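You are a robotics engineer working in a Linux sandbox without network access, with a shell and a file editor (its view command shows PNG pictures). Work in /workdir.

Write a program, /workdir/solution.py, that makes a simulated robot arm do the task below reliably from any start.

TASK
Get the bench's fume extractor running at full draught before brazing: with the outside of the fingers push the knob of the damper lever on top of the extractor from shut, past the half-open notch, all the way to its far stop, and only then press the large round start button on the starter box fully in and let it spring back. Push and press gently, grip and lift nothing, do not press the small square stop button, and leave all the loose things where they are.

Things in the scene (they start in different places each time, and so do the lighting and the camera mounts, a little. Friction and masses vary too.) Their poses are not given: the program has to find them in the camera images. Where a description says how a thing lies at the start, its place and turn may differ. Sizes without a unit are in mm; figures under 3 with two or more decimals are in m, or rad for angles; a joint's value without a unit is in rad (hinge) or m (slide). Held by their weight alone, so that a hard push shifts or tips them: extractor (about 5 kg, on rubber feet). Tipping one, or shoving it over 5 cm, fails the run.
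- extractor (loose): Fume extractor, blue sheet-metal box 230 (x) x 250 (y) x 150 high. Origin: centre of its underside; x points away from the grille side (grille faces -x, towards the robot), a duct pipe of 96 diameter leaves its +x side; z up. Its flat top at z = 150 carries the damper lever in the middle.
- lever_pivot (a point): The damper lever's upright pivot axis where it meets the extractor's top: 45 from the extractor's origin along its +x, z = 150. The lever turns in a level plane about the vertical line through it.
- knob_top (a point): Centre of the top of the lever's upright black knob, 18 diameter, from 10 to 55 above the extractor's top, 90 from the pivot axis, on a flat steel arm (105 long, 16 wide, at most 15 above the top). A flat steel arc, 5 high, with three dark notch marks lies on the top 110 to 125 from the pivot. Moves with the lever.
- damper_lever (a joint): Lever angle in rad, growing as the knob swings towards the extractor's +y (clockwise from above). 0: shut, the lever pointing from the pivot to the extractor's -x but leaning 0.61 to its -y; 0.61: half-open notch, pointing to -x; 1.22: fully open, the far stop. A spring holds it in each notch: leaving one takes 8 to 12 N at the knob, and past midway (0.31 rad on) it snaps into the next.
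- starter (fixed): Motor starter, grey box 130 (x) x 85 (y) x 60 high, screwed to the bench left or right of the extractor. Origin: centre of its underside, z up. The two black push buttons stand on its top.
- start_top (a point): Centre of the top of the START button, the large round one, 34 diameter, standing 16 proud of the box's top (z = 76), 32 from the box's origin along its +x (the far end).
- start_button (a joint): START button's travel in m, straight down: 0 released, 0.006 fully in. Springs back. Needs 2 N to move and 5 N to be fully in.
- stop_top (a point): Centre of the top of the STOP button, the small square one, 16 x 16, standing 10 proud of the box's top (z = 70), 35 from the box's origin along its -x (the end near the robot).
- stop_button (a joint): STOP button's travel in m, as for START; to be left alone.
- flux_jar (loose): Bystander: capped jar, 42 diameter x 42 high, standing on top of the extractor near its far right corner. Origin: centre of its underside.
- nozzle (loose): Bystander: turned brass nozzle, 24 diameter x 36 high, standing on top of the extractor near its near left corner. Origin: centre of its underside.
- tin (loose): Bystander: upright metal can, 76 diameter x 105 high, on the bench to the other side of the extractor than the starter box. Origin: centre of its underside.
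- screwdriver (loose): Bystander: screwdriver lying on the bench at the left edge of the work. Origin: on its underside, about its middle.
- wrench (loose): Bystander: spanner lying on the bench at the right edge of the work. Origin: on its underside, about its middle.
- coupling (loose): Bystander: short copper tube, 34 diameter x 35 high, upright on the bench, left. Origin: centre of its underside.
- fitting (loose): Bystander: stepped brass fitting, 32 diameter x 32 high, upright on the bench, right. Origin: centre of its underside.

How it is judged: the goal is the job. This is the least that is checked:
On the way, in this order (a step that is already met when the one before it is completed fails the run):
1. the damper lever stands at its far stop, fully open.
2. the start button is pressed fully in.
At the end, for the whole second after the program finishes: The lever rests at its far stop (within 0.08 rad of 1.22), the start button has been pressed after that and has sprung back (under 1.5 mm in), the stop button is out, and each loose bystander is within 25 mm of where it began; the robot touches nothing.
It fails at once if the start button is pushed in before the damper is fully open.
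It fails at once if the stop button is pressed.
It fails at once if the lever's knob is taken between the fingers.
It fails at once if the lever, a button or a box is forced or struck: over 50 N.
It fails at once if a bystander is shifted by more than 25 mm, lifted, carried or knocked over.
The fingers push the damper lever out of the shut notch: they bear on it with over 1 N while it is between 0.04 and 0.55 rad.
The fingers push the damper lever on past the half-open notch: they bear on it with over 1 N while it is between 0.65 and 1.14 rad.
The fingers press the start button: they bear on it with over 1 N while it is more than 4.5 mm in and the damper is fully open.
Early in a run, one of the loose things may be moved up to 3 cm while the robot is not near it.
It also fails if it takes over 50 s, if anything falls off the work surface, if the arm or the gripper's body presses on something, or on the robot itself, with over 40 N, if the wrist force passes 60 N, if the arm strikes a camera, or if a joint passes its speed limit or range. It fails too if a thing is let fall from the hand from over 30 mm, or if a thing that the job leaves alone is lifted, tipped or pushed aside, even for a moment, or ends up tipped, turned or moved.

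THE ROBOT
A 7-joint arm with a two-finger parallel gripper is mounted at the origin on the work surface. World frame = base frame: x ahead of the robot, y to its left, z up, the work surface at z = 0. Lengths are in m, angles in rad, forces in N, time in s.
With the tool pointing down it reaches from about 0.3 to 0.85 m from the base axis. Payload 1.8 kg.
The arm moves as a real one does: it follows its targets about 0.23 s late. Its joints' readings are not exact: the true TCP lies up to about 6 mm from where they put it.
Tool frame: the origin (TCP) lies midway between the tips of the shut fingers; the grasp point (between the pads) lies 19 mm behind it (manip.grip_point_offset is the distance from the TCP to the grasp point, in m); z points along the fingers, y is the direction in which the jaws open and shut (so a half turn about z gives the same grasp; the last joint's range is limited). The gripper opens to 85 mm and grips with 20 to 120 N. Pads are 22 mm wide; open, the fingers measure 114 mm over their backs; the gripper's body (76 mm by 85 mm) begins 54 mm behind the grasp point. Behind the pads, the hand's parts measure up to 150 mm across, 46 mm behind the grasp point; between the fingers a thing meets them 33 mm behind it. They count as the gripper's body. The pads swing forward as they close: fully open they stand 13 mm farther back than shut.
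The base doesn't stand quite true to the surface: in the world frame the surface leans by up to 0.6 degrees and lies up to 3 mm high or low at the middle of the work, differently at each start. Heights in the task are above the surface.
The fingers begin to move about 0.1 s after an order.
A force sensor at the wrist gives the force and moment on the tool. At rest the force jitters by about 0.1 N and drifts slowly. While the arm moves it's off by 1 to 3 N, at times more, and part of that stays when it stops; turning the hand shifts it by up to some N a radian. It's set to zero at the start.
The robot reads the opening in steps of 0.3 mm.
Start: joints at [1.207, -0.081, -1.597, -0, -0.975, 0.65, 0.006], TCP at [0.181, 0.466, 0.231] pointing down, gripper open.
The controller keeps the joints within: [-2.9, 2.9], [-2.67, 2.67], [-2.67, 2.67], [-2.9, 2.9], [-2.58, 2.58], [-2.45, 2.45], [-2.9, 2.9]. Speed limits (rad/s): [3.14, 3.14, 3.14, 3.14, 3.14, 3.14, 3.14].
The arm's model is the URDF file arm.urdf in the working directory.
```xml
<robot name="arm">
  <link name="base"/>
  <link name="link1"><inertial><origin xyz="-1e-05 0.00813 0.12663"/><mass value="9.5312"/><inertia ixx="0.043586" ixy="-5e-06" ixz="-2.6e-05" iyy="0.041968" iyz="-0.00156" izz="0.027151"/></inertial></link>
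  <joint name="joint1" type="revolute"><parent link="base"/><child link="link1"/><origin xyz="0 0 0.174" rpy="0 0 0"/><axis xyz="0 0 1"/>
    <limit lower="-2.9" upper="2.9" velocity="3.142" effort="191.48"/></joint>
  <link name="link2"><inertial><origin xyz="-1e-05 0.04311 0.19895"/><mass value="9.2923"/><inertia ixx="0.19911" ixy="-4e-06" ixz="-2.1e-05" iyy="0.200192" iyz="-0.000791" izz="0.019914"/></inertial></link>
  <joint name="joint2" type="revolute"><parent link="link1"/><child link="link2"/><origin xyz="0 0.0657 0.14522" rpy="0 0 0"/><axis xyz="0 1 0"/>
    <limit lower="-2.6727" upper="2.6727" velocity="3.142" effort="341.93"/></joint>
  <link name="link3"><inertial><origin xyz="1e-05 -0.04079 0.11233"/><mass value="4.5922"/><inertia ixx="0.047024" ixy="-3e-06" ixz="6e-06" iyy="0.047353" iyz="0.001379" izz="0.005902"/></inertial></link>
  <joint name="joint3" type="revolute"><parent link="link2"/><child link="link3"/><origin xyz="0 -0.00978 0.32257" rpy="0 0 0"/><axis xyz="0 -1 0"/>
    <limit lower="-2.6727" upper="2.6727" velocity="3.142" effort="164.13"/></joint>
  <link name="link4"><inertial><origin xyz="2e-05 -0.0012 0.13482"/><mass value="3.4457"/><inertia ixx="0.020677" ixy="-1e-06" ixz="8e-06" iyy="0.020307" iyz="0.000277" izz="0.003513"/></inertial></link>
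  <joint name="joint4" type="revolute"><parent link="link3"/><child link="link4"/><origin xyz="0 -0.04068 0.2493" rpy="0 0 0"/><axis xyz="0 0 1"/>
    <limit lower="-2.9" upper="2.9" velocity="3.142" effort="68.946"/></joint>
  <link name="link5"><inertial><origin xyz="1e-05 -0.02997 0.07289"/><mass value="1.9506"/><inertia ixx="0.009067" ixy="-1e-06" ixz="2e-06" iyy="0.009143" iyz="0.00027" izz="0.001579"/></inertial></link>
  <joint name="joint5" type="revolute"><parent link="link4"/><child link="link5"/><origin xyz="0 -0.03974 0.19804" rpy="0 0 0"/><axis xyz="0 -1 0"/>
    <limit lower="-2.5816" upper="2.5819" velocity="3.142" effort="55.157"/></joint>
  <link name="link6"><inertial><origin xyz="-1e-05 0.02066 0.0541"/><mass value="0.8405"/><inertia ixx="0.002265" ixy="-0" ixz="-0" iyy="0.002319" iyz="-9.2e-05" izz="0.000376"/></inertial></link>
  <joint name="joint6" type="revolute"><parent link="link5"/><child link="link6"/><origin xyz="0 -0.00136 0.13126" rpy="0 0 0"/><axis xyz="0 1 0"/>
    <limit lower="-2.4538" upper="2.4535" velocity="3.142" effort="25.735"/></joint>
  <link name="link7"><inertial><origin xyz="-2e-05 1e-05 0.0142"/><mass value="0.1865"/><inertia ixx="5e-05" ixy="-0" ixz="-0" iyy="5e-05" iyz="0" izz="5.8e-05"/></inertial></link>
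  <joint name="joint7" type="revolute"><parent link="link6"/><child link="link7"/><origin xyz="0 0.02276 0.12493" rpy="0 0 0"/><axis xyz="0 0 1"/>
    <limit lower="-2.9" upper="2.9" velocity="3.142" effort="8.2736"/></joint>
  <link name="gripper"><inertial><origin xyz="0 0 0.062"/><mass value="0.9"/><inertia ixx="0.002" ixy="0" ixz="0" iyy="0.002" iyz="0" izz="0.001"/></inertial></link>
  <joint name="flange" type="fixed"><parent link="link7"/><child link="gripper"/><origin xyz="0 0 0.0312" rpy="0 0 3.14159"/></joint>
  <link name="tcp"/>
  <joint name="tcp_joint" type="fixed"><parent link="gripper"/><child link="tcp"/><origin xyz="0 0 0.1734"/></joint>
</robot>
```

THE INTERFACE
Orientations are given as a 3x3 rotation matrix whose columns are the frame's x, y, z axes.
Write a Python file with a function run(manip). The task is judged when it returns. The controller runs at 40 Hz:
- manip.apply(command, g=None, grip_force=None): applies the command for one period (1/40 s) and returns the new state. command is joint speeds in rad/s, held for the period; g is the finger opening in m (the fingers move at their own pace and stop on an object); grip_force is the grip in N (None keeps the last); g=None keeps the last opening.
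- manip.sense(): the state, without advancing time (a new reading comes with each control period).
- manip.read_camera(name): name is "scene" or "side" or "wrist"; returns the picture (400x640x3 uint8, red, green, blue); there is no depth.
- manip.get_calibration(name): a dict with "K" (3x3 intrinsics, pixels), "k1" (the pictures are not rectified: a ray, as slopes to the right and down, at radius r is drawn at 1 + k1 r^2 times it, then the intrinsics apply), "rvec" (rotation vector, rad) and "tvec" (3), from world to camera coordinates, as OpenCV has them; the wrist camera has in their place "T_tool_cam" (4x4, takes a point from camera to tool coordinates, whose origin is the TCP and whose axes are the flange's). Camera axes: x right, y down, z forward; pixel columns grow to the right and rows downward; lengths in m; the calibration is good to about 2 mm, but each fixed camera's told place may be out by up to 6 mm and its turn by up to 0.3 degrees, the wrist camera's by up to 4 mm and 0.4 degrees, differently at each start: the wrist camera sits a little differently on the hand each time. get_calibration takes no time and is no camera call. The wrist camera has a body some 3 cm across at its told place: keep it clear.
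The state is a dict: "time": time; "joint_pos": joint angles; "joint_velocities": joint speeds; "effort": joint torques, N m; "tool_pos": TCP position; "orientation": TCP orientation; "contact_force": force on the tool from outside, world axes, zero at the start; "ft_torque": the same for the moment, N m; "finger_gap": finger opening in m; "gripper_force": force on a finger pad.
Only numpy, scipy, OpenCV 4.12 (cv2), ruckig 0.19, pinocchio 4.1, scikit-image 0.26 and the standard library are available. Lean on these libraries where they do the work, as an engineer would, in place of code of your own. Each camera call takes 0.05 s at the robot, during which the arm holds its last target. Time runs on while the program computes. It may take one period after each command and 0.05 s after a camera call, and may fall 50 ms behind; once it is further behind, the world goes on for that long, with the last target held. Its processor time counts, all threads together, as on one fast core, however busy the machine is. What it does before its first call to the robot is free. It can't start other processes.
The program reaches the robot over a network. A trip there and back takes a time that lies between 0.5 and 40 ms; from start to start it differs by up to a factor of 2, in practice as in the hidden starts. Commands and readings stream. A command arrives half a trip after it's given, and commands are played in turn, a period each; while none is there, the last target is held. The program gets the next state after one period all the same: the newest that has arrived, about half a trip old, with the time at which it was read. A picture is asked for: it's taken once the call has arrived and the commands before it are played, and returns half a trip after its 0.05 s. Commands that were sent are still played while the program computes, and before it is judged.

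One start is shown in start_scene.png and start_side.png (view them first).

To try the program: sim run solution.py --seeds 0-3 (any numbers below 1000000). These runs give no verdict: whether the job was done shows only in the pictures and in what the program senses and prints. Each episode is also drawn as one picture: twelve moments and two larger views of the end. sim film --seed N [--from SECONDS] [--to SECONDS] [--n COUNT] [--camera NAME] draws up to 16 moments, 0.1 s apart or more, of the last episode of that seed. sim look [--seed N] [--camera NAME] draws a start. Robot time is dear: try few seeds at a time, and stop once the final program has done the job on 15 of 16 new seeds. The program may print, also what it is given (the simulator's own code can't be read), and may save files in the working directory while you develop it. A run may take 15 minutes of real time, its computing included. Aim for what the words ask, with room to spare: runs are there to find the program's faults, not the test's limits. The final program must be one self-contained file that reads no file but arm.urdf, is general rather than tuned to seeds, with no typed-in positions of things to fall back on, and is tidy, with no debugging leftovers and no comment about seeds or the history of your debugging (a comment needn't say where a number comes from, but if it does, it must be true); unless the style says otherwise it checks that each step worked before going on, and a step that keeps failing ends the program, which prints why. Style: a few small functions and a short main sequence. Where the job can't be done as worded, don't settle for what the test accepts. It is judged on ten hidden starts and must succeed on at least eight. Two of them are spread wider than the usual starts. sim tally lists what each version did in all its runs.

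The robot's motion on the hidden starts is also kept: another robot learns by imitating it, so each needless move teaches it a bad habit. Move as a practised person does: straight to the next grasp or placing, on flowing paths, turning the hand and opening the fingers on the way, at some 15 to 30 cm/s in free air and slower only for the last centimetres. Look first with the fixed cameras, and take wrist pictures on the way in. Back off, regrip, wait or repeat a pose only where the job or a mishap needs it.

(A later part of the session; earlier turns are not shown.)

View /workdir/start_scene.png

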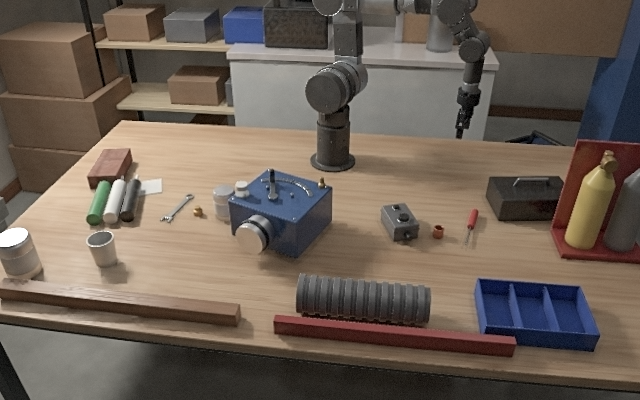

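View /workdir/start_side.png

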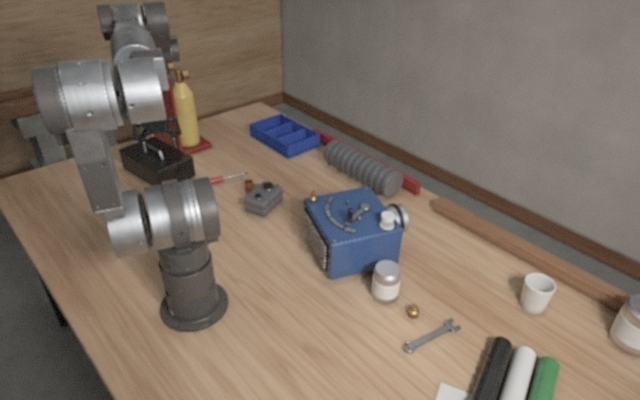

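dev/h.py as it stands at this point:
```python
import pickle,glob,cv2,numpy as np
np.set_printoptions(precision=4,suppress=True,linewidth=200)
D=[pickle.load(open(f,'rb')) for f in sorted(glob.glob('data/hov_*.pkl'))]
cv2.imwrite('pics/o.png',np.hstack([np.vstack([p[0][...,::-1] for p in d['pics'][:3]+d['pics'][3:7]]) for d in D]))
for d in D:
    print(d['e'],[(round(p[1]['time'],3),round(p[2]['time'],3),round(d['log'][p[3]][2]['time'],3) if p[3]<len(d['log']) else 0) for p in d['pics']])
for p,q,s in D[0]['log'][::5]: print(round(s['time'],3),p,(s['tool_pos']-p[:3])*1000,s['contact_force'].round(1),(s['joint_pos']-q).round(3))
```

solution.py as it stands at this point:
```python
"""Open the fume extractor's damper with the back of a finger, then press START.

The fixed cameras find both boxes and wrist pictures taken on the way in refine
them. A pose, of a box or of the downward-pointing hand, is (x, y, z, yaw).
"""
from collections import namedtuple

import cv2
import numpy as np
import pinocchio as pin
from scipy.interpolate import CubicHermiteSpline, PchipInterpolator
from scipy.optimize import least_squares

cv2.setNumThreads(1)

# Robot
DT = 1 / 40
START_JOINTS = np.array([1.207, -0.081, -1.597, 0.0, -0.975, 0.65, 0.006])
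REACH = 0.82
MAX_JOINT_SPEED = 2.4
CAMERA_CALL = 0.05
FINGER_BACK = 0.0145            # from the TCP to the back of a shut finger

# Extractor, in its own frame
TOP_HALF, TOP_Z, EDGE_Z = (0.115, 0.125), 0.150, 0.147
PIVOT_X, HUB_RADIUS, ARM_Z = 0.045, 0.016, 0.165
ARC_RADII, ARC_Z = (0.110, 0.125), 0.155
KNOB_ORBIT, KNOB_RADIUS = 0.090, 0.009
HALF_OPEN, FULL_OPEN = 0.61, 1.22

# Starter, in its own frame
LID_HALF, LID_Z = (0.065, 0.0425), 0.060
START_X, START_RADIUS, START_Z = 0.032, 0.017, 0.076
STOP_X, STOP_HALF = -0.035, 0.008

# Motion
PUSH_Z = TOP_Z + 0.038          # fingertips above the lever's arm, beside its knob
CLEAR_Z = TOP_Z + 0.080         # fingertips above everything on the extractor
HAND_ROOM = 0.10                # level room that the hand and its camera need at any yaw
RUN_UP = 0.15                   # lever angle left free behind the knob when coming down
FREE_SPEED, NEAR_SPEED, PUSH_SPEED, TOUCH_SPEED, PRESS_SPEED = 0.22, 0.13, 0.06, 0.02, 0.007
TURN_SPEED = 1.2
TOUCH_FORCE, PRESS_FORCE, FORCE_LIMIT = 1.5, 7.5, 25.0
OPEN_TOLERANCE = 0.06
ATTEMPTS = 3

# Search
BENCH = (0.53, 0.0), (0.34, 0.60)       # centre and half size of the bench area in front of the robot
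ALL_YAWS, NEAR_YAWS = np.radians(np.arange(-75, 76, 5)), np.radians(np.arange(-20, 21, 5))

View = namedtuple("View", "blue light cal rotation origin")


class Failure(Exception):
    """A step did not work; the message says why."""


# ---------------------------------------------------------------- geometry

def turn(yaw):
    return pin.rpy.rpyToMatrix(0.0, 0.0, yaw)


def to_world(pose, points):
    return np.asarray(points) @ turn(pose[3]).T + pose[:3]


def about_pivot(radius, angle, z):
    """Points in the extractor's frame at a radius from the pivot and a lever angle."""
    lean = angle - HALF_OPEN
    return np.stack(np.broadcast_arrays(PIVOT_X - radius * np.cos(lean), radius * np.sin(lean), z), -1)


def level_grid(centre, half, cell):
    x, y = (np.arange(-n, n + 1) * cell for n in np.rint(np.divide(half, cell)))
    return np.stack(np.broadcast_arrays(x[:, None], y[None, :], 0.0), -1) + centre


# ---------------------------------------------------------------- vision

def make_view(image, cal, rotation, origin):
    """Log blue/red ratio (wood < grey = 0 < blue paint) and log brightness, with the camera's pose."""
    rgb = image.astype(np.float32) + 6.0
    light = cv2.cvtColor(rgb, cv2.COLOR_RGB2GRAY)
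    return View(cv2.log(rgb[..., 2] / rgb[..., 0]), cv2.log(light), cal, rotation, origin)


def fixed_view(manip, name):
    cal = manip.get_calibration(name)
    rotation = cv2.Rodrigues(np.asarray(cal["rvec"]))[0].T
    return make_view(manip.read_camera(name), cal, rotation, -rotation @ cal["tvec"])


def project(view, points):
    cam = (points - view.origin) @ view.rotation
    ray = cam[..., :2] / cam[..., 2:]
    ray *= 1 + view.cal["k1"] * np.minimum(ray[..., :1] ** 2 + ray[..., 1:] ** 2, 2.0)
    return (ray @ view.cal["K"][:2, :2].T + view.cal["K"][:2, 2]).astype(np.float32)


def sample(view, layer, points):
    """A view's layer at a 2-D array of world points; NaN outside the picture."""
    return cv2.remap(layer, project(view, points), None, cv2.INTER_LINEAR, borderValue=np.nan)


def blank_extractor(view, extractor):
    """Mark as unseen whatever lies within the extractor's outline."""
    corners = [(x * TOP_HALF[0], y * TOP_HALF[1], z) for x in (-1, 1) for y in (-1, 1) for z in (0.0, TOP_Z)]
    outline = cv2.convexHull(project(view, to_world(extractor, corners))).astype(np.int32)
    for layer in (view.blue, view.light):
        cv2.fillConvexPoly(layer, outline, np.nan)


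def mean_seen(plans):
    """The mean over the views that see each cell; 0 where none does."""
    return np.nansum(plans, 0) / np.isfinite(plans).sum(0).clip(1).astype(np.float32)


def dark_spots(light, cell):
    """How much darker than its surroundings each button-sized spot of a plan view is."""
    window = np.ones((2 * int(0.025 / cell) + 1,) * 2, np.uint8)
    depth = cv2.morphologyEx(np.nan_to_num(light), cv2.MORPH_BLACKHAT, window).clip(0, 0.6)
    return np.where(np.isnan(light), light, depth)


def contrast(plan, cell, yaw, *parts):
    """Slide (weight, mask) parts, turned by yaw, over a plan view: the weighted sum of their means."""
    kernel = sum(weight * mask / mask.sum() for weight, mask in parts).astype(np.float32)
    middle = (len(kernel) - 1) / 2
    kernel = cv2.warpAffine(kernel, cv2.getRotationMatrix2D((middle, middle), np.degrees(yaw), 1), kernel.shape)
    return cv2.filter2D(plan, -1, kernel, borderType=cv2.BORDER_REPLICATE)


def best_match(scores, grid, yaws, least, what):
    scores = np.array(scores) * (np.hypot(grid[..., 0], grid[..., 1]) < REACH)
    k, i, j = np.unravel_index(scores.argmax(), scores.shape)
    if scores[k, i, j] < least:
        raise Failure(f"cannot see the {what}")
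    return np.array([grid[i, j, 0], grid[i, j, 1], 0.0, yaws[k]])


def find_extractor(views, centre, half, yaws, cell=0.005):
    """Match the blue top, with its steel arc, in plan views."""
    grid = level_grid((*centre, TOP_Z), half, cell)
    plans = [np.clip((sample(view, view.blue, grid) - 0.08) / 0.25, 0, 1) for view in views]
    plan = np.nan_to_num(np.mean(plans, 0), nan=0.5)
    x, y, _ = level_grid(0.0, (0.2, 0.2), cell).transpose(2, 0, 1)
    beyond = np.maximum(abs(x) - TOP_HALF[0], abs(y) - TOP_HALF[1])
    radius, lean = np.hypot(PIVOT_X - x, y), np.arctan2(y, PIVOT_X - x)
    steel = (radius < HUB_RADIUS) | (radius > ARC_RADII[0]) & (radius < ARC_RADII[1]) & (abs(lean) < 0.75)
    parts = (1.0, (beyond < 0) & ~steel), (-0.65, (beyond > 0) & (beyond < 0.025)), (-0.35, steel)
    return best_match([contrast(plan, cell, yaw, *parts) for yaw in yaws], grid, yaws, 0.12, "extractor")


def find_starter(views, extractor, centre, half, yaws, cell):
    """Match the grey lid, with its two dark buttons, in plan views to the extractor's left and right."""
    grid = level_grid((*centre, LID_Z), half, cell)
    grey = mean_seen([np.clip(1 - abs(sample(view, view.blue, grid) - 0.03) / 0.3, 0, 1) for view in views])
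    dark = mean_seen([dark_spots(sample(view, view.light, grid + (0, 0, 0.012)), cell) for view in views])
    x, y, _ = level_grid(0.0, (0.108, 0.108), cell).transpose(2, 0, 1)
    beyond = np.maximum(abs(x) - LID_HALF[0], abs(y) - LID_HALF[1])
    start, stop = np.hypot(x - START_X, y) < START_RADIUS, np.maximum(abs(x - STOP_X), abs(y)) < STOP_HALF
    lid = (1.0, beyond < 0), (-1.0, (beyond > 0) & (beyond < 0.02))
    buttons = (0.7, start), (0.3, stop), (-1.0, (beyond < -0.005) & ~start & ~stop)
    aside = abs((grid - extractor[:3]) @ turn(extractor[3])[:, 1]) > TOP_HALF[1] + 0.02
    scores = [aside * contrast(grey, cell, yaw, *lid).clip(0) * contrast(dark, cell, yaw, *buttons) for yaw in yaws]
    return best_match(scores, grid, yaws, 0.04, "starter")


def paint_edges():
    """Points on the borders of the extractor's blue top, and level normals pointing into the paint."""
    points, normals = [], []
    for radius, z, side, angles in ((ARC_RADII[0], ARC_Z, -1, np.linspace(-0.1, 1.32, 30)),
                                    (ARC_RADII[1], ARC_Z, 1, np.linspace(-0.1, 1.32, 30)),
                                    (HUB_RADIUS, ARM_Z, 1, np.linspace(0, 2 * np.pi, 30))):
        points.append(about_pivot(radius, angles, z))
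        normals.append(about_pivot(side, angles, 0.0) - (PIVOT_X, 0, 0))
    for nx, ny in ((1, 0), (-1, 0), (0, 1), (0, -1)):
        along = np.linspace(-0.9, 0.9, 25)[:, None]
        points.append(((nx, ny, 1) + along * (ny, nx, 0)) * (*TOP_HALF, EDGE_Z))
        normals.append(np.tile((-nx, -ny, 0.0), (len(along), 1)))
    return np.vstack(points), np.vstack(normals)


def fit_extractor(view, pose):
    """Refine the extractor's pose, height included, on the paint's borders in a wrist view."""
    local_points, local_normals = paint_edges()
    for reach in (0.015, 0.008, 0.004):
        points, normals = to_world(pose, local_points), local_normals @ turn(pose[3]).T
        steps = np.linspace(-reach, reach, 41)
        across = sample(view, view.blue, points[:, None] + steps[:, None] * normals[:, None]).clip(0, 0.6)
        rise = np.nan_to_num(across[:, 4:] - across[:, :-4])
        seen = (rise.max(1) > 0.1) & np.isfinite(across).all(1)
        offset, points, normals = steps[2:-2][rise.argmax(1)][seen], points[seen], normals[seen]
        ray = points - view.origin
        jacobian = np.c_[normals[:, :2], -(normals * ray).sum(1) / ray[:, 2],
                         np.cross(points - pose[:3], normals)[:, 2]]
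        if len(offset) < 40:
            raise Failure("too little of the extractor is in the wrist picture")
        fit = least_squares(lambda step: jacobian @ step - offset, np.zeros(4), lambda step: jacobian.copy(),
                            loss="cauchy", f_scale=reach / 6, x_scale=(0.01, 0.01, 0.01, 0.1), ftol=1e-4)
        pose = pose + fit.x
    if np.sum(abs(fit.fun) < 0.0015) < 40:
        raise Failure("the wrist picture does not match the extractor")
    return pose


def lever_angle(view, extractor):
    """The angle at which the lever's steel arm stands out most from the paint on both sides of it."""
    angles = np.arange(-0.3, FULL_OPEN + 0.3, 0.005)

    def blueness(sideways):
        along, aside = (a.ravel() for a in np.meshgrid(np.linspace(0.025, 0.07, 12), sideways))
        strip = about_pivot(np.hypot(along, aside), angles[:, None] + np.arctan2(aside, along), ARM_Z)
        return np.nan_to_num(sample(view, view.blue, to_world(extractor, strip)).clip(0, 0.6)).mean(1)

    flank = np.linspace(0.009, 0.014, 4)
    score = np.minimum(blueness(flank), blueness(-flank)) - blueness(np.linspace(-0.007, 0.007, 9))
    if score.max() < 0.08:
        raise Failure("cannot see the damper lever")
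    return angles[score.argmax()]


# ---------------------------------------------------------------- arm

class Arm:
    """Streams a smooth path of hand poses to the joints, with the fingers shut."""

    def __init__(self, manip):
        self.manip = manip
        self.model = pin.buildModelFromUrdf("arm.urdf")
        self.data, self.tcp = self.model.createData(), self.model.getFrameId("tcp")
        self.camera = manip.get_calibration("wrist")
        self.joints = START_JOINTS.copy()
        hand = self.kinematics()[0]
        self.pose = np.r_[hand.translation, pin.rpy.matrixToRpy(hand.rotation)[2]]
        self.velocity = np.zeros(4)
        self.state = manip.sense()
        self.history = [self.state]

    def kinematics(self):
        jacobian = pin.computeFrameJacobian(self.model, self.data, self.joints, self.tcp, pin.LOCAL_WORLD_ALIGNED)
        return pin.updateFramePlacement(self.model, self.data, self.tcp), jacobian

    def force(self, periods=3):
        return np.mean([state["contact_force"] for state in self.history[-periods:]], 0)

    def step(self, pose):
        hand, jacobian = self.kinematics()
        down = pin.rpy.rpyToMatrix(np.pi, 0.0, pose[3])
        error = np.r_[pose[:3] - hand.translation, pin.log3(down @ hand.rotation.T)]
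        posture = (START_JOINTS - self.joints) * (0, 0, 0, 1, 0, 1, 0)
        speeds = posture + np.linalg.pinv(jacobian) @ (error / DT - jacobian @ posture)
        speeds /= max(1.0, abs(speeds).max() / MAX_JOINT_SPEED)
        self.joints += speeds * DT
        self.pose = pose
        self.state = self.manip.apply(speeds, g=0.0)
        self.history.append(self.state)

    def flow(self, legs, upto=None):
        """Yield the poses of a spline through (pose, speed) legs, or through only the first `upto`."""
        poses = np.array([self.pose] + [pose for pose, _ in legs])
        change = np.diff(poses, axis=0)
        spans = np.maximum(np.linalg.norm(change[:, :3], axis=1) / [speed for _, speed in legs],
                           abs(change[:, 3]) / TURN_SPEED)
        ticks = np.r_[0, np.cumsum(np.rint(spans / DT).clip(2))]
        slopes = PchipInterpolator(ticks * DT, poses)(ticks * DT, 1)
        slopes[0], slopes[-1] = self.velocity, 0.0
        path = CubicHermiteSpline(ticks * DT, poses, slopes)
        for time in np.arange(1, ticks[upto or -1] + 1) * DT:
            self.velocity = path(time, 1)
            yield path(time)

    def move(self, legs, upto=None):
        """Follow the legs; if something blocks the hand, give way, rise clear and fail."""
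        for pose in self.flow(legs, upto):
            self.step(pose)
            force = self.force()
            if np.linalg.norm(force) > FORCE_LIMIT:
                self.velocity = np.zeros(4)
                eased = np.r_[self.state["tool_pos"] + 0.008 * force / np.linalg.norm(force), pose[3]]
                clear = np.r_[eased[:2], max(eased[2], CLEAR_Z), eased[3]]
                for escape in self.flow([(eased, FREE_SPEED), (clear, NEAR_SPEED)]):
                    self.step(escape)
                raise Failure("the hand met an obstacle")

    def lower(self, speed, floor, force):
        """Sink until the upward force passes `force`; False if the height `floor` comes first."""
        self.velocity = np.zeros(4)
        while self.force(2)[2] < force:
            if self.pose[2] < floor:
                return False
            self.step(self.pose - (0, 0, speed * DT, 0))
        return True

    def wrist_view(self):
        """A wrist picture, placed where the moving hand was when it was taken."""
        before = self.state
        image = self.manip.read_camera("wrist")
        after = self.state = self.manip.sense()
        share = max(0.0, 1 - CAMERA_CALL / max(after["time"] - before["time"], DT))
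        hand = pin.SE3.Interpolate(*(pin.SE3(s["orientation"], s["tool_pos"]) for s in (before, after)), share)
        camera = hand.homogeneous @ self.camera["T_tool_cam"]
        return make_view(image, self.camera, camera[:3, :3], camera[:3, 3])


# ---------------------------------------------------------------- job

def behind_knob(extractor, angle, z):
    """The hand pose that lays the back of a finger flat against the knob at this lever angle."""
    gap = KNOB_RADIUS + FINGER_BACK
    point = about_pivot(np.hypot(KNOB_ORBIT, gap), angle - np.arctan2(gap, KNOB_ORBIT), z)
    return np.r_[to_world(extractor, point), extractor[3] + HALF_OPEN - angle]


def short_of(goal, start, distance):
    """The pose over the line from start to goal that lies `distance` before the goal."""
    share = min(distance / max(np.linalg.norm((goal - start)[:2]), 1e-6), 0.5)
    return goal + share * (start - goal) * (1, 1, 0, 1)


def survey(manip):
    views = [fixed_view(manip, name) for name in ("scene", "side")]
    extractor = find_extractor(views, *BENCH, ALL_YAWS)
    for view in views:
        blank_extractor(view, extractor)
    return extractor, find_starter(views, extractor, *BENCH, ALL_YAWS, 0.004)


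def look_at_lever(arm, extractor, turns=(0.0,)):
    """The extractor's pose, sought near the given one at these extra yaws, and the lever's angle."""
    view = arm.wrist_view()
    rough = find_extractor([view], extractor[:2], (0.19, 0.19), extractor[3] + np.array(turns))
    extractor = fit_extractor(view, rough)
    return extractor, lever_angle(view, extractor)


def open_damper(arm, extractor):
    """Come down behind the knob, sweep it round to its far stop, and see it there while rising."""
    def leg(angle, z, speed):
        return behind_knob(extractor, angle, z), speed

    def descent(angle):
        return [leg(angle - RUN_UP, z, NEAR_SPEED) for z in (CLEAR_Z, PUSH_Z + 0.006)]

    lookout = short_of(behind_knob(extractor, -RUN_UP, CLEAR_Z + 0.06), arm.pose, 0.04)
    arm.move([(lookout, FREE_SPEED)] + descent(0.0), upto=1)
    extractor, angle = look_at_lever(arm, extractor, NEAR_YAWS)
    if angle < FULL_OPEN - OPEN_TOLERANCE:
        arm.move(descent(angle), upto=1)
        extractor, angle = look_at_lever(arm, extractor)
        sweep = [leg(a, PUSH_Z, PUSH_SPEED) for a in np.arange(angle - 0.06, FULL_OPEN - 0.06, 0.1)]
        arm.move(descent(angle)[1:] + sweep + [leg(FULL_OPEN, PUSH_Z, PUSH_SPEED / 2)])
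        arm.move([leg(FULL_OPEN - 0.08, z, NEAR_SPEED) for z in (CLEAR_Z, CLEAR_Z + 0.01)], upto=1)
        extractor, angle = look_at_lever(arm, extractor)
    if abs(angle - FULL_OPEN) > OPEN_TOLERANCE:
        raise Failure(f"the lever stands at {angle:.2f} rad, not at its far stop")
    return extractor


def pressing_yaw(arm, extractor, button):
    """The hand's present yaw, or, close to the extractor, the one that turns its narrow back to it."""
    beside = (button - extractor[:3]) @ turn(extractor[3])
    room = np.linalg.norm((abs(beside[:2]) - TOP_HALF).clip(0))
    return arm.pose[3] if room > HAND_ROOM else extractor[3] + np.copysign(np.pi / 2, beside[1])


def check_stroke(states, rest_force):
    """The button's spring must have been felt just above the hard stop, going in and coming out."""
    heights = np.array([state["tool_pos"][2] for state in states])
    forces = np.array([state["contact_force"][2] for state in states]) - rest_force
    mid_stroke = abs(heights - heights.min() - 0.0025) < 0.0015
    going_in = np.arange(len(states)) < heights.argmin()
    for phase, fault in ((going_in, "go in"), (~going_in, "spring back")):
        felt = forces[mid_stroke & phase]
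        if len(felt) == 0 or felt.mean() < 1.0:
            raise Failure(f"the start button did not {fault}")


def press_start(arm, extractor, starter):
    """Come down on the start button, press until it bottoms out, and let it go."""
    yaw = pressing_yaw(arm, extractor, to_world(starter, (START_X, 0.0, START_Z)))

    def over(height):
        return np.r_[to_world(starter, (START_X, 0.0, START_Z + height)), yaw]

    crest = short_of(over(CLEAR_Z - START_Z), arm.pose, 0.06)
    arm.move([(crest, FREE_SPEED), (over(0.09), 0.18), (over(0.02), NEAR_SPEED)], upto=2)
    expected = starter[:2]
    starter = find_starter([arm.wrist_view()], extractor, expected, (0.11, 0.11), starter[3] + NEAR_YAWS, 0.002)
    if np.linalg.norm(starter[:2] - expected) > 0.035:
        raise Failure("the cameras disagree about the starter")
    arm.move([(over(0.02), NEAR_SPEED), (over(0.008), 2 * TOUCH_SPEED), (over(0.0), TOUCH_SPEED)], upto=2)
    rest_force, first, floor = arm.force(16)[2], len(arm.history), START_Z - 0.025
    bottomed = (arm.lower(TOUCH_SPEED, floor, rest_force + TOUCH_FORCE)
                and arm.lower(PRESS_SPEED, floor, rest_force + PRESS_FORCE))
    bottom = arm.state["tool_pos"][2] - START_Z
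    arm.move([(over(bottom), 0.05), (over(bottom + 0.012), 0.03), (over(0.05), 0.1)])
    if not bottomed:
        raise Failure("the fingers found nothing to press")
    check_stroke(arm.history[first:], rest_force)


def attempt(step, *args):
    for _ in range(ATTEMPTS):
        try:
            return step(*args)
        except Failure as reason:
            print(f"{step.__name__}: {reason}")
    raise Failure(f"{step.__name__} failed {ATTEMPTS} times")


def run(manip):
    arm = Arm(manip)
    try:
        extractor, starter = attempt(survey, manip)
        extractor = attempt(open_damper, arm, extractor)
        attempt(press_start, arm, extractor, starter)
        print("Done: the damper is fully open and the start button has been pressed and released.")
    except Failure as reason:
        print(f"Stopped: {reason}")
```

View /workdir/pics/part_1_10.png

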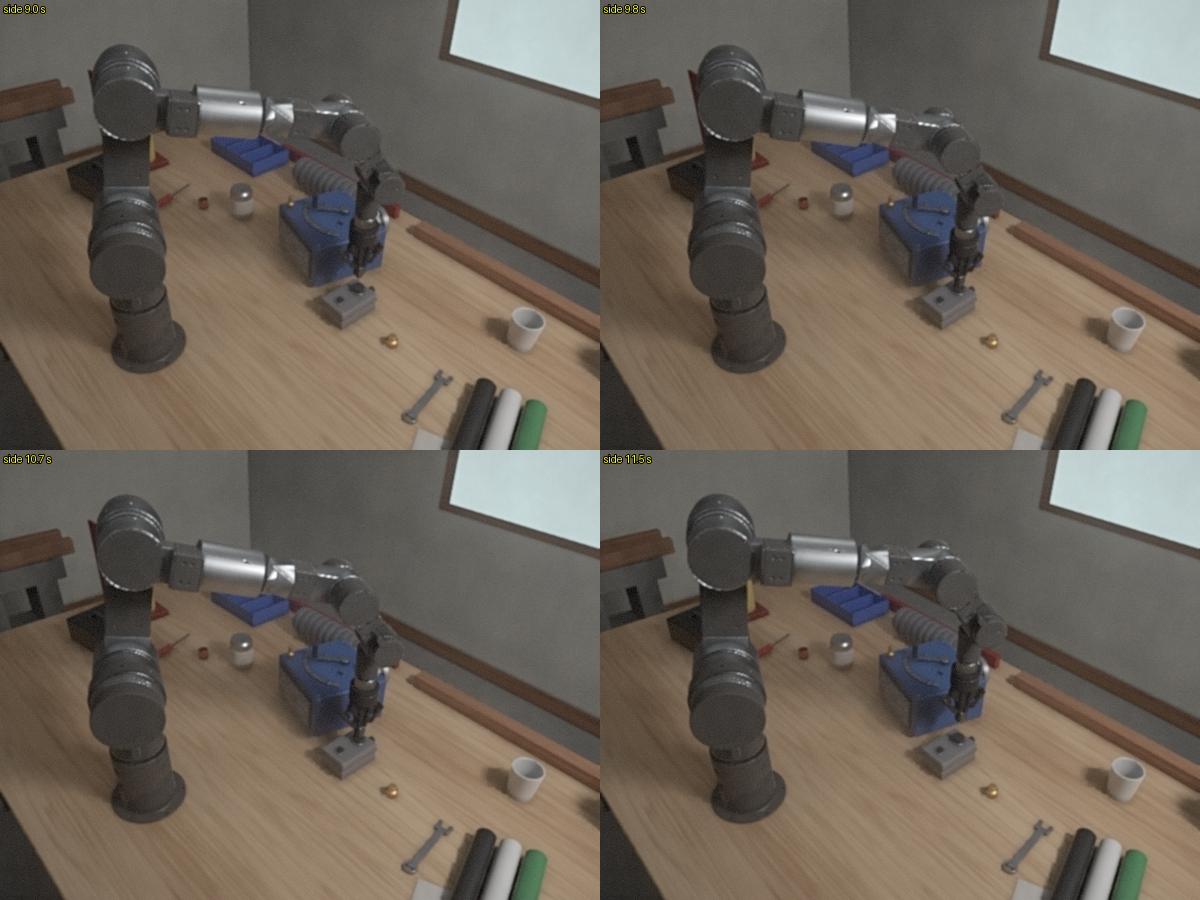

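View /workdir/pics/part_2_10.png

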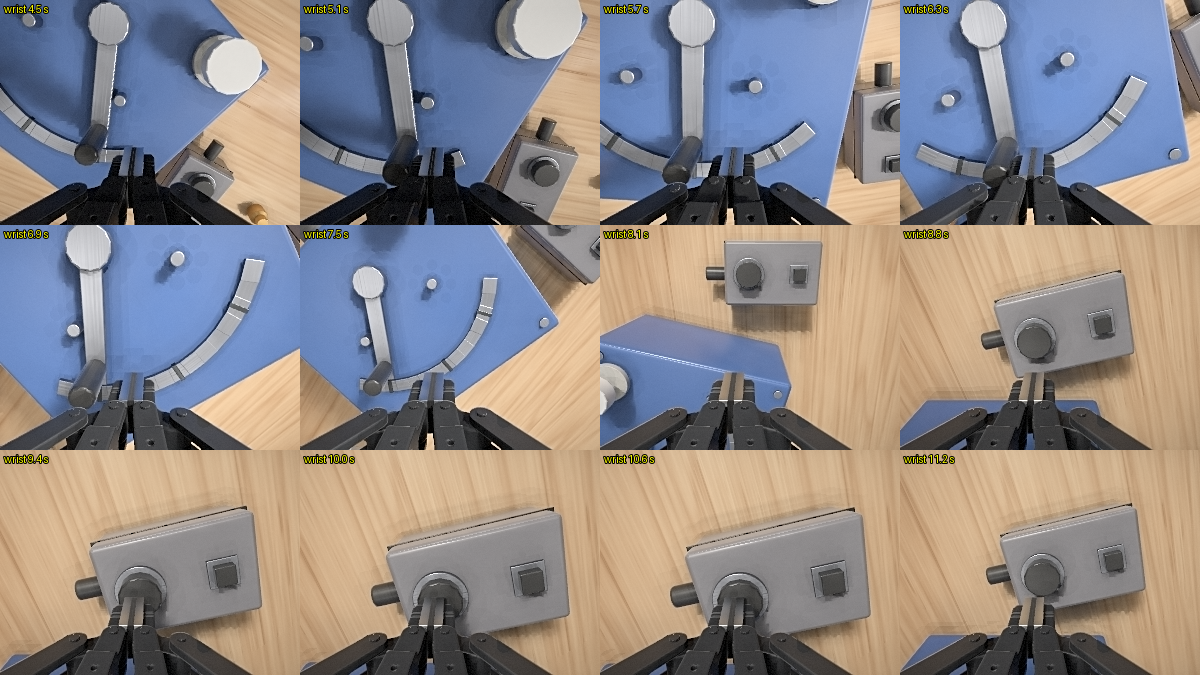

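```bash
cd /workdir; python3 - <<'E'
s=open('solution.py').read()
s=s.replace("expected) > 0.035","expected) > 0.05")
s=s.replace("0.65, 0.006])\n","0.65, 0.006])      # the controller's first target\n")
s=s.replace("0.150, 0.147\n","0.150, 0.147      # the rounded edges show a little below the top\n")
s=s.replace("the one that turns its narrow back to it.","one that points the wrist camera away from it.")
open('solution.py','w').write(s)
E
sim run solution.py --seeds 500-507 | grep -v drawn
```

```text
seed 500: ran (12.47 s, 0.24 s of it while the program computed)
  peaks (forces smoothed over 0.04 s; joint_speed as a share of its limit): {'wrist_N': 11.53, 'joint_speed': 0.26}
  printed:
    Done: the damper is fully open and the start button has been pressed and released.
seed 501: ran (12.66 s, 0.25 s of it while the program computed)
  peaks (forces smoothed over 0.04 s; joint_speed as a share of its limit): {'wrist_N': 13.37, 'joint_speed': 0.25}
  printed:
    Done: the damper is fully open and the start button has been pressed and released.
seed 502: ran (12.46 s, 0.25 s of it while the program computed)
  peaks (forces smoothed over 0.04 s; joint_speed as a share of its limit): {'wrist_N': 11.7, 'joint_speed': 0.26}
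  printed:
    Done: the damper is fully open and the start button has been pressed and released.
seed 503: ran (12.09 s, 0.26 s of it while the program computed)
  peaks (forces smoothed over 0.04 s; joint_speed as a share of its limit): {'wrist_N': 11.74, 'joint_speed': 0.26}
  printed:
    Done: the damper is fully open and the start button has been pressed and released.
seed 504: ran (13.32 s, 0.23 s of it while the program computed)
  peaks (forces smoothed over 0.04 s; joint_speed as a share of its limit): {'wrist_N': 11.7, 'joint_speed': 0.27}
  printed:
    Done: the damper is fully open and the start button has been pressed and released.
seed 505: ran (12.02 s, 0.19 s of it while the program computed)
  peaks (forces smoothed over 0.04 s; joint_speed as a share of its limit): {'wrist_N': 13.23, 'joint_speed': 0.25}
  printed:
    Done: the damper is fully open and the start button has been pressed and released.
seed 506: ran (12.35 s, 0.29 s of it while the program computed)
  peaks (forces smoothed over 0.04 s; joint_speed as a share of its limit): {'wrist_N': 11.6, 'joint_speed': 0.26}
  printed:
    Done: the damper is fully open and the start button has been pressed and released.
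seed 507: ran (12.45 s, 0.27 s of it while the program computed)
  peaks (forces smoothed over 0.04 s; joint_speed as a share of its limit): {'wrist_N': 11.13, 'joint_speed': 0.26}
  printed:
    Done: the damper is fully open and the start button has been pressed and released.
8 run
```

```bash
cd /workdir; sim run solution.py --seeds 508-515 | grep -v drawn; sim tally | tail -30; python3 - <<'E'
import glob,cv2,numpy as np
T=[]
for s in range(500,516):
    im=cv2.imread(glob.glob('pics/film_*_%d.png'%s)[0])
    a=im[85:175,60:260];b=im[450+85:450+175,960:1160]
    t=np.hstack([cv2.resize(a,None,fx=2,fy=2,interpolation=cv2.INTER_CUBIC),cv2.resize(b,None,fx=2,fy=2,interpolation=cv2.INTER_CUBIC),cv2.resize(im[675:,:600],(240,180),interpolation=cv2.INTER_AREA)]);cv2.putText(t,str(s),(2,15),0,.5,(0,0,255));T.append(t)
cv2.imwrite('pics/o.png',np.vstack([np.hstack(T[i:i+2]) for i in range(0,16,2)]))
E
```

View /workdir/pics/o.png

```text
seed 508: ran (13.02 s, 0.29 s of it while the program computed)
  peaks (forces smoothed over 0.04 s; joint_speed as a share of its limit): {'wrist_N': 12.74, 'joint_speed': 0.26}
  printed:
    Done: the damper is fully open and the start button has been pressed and released.
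seed 509: ran (12.11 s, 0.3 s of it while the program computed)
  peaks (forces smoothed over 0.04 s; joint_speed as a share of its limit): {'wrist_N': 10.8, 'joint_speed': 0.26}
  printed:
    Done: the damper is fully open and the start button has been pressed and released.
seed 510: ran (13.67 s, 0.29 s of it while the program computed)
  peaks (forces smoothed over 0.04 s; joint_speed as a share of its limit): {'wrist_N': 11.19, 'joint_speed': 0.26}
  printed:
    Done: the damper is fully open and the start button has been pressed and released.
seed 511: ran (13.44 s, 0.28 s of it while the program computed)
  peaks (forces smoothed over 0.04 s; joint_speed as a share of its limit): {'wrist_N': 11.13, 'joint_speed': 0.26}
  printed:
    Done: the damper is fully open and the start button has been pressed and released.
seed 512: ran (12.3 s, 0.24 s of it while the program computed)
  peaks (forces smoothed over 0.04 s; joint_speed as a share of its limit): {'wrist_N': 11.89, 'joint_speed': 0.26}
  printed:
    Done: the damper is fully open and the start button has been pressed and released.
seed 513: ran (12.16 s, 0.25 s of it while the program computed)
  peaks (forces smoothed over 0.04 s; joint_speed as a share of its limit): {'wrist_N': 11.91, 'joint_speed': 0.26}
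  printed:
    Done: the damper is fully open and the start button has been pressed and released.
seed 514: ran (12.36 s, 0.3 s of it while the program computed)
  peaks (forces smoothed over 0.04 s; joint_speed as a share of its limit): {'wrist_N': 11.33, 'joint_speed': 0.26}
  printed:
    Done: the damper is fully open and the start button has been pressed and released.
seed 515: ran (13.07 s, 0.24 s of it while the program computed)
  peaks (forces smoothed over 0.04 s; joint_speed as a share of its limit): {'wrist_N': 11.55, 'joint_speed': 0.26}
  printed:
    Done: the damper is fully open and the start button has been pressed and released.
8 run
version 1, dev/cap.py: 8 runs, on seeds 0-7; peak wrist force 1 N, highest fall 0 mm, largest shift of a thing to be left alone 0 mm
version 2, dev/hover.py: 3 runs, on seeds 0-2; peak wrist force 2 N, highest fall 0 mm, largest shift of a thing to be left alone 0 mm
version 3, dev/rec.py: 2 runs, on seeds 0-1; peak wrist force 24 N, highest fall 0 mm, largest shift of a thing to be left alone 0 mm
version 4, dev/rec.py: 4 runs, on seeds 2-5; peak wrist force 12 N, highest fall 0 mm, largest shift of a thing to be left alone 0 mm
version 5, dev/cap.py: 20 runs, on seeds 8-27; peak wrist force 1 N, highest fall 0 mm, largest shift of a thing to be left alone 0 mm
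version 6, dev/forced.py: 2 runs, on seeds 5-6; peak wrist force 12 N, highest fall 0 mm, largest shift of a thing to be left alone 0 mm
version 7, dev/rec.py: 6 runs, on seeds 8-13; peak wrist force 12 N, highest fall 0 mm, largest shift of a thing to be left alone 0 mm
version 8, solution.py as it stands: 16 runs, on seeds 500-515; peak wrist force 13 N, highest fall 0 mm, largest shift of a thing to be left alone 0 mm
```

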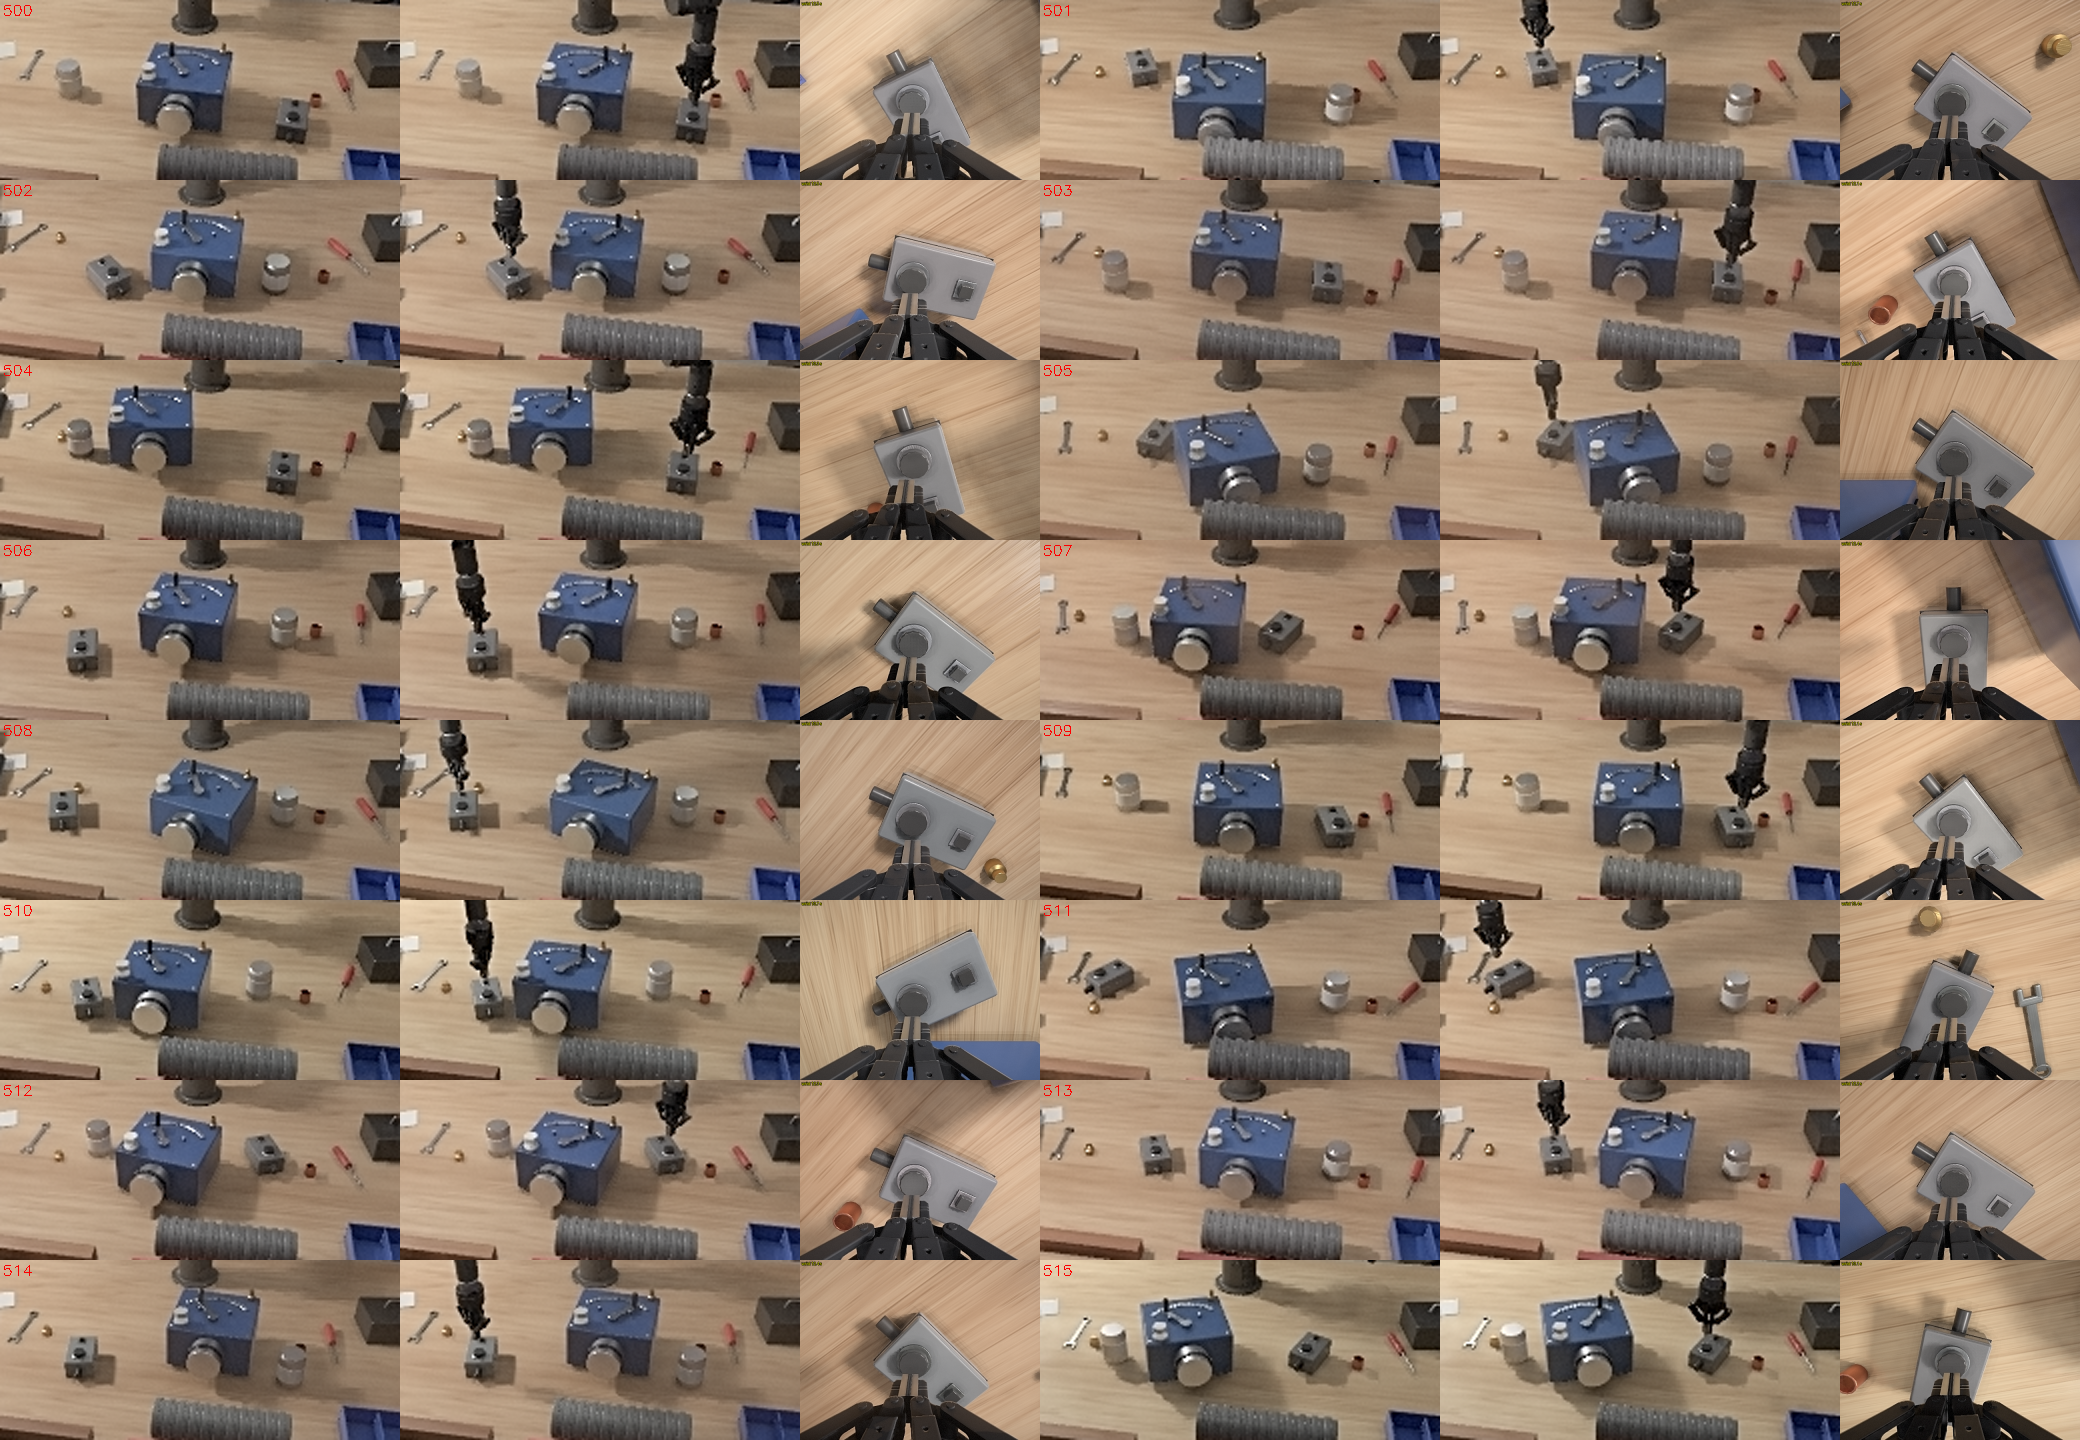

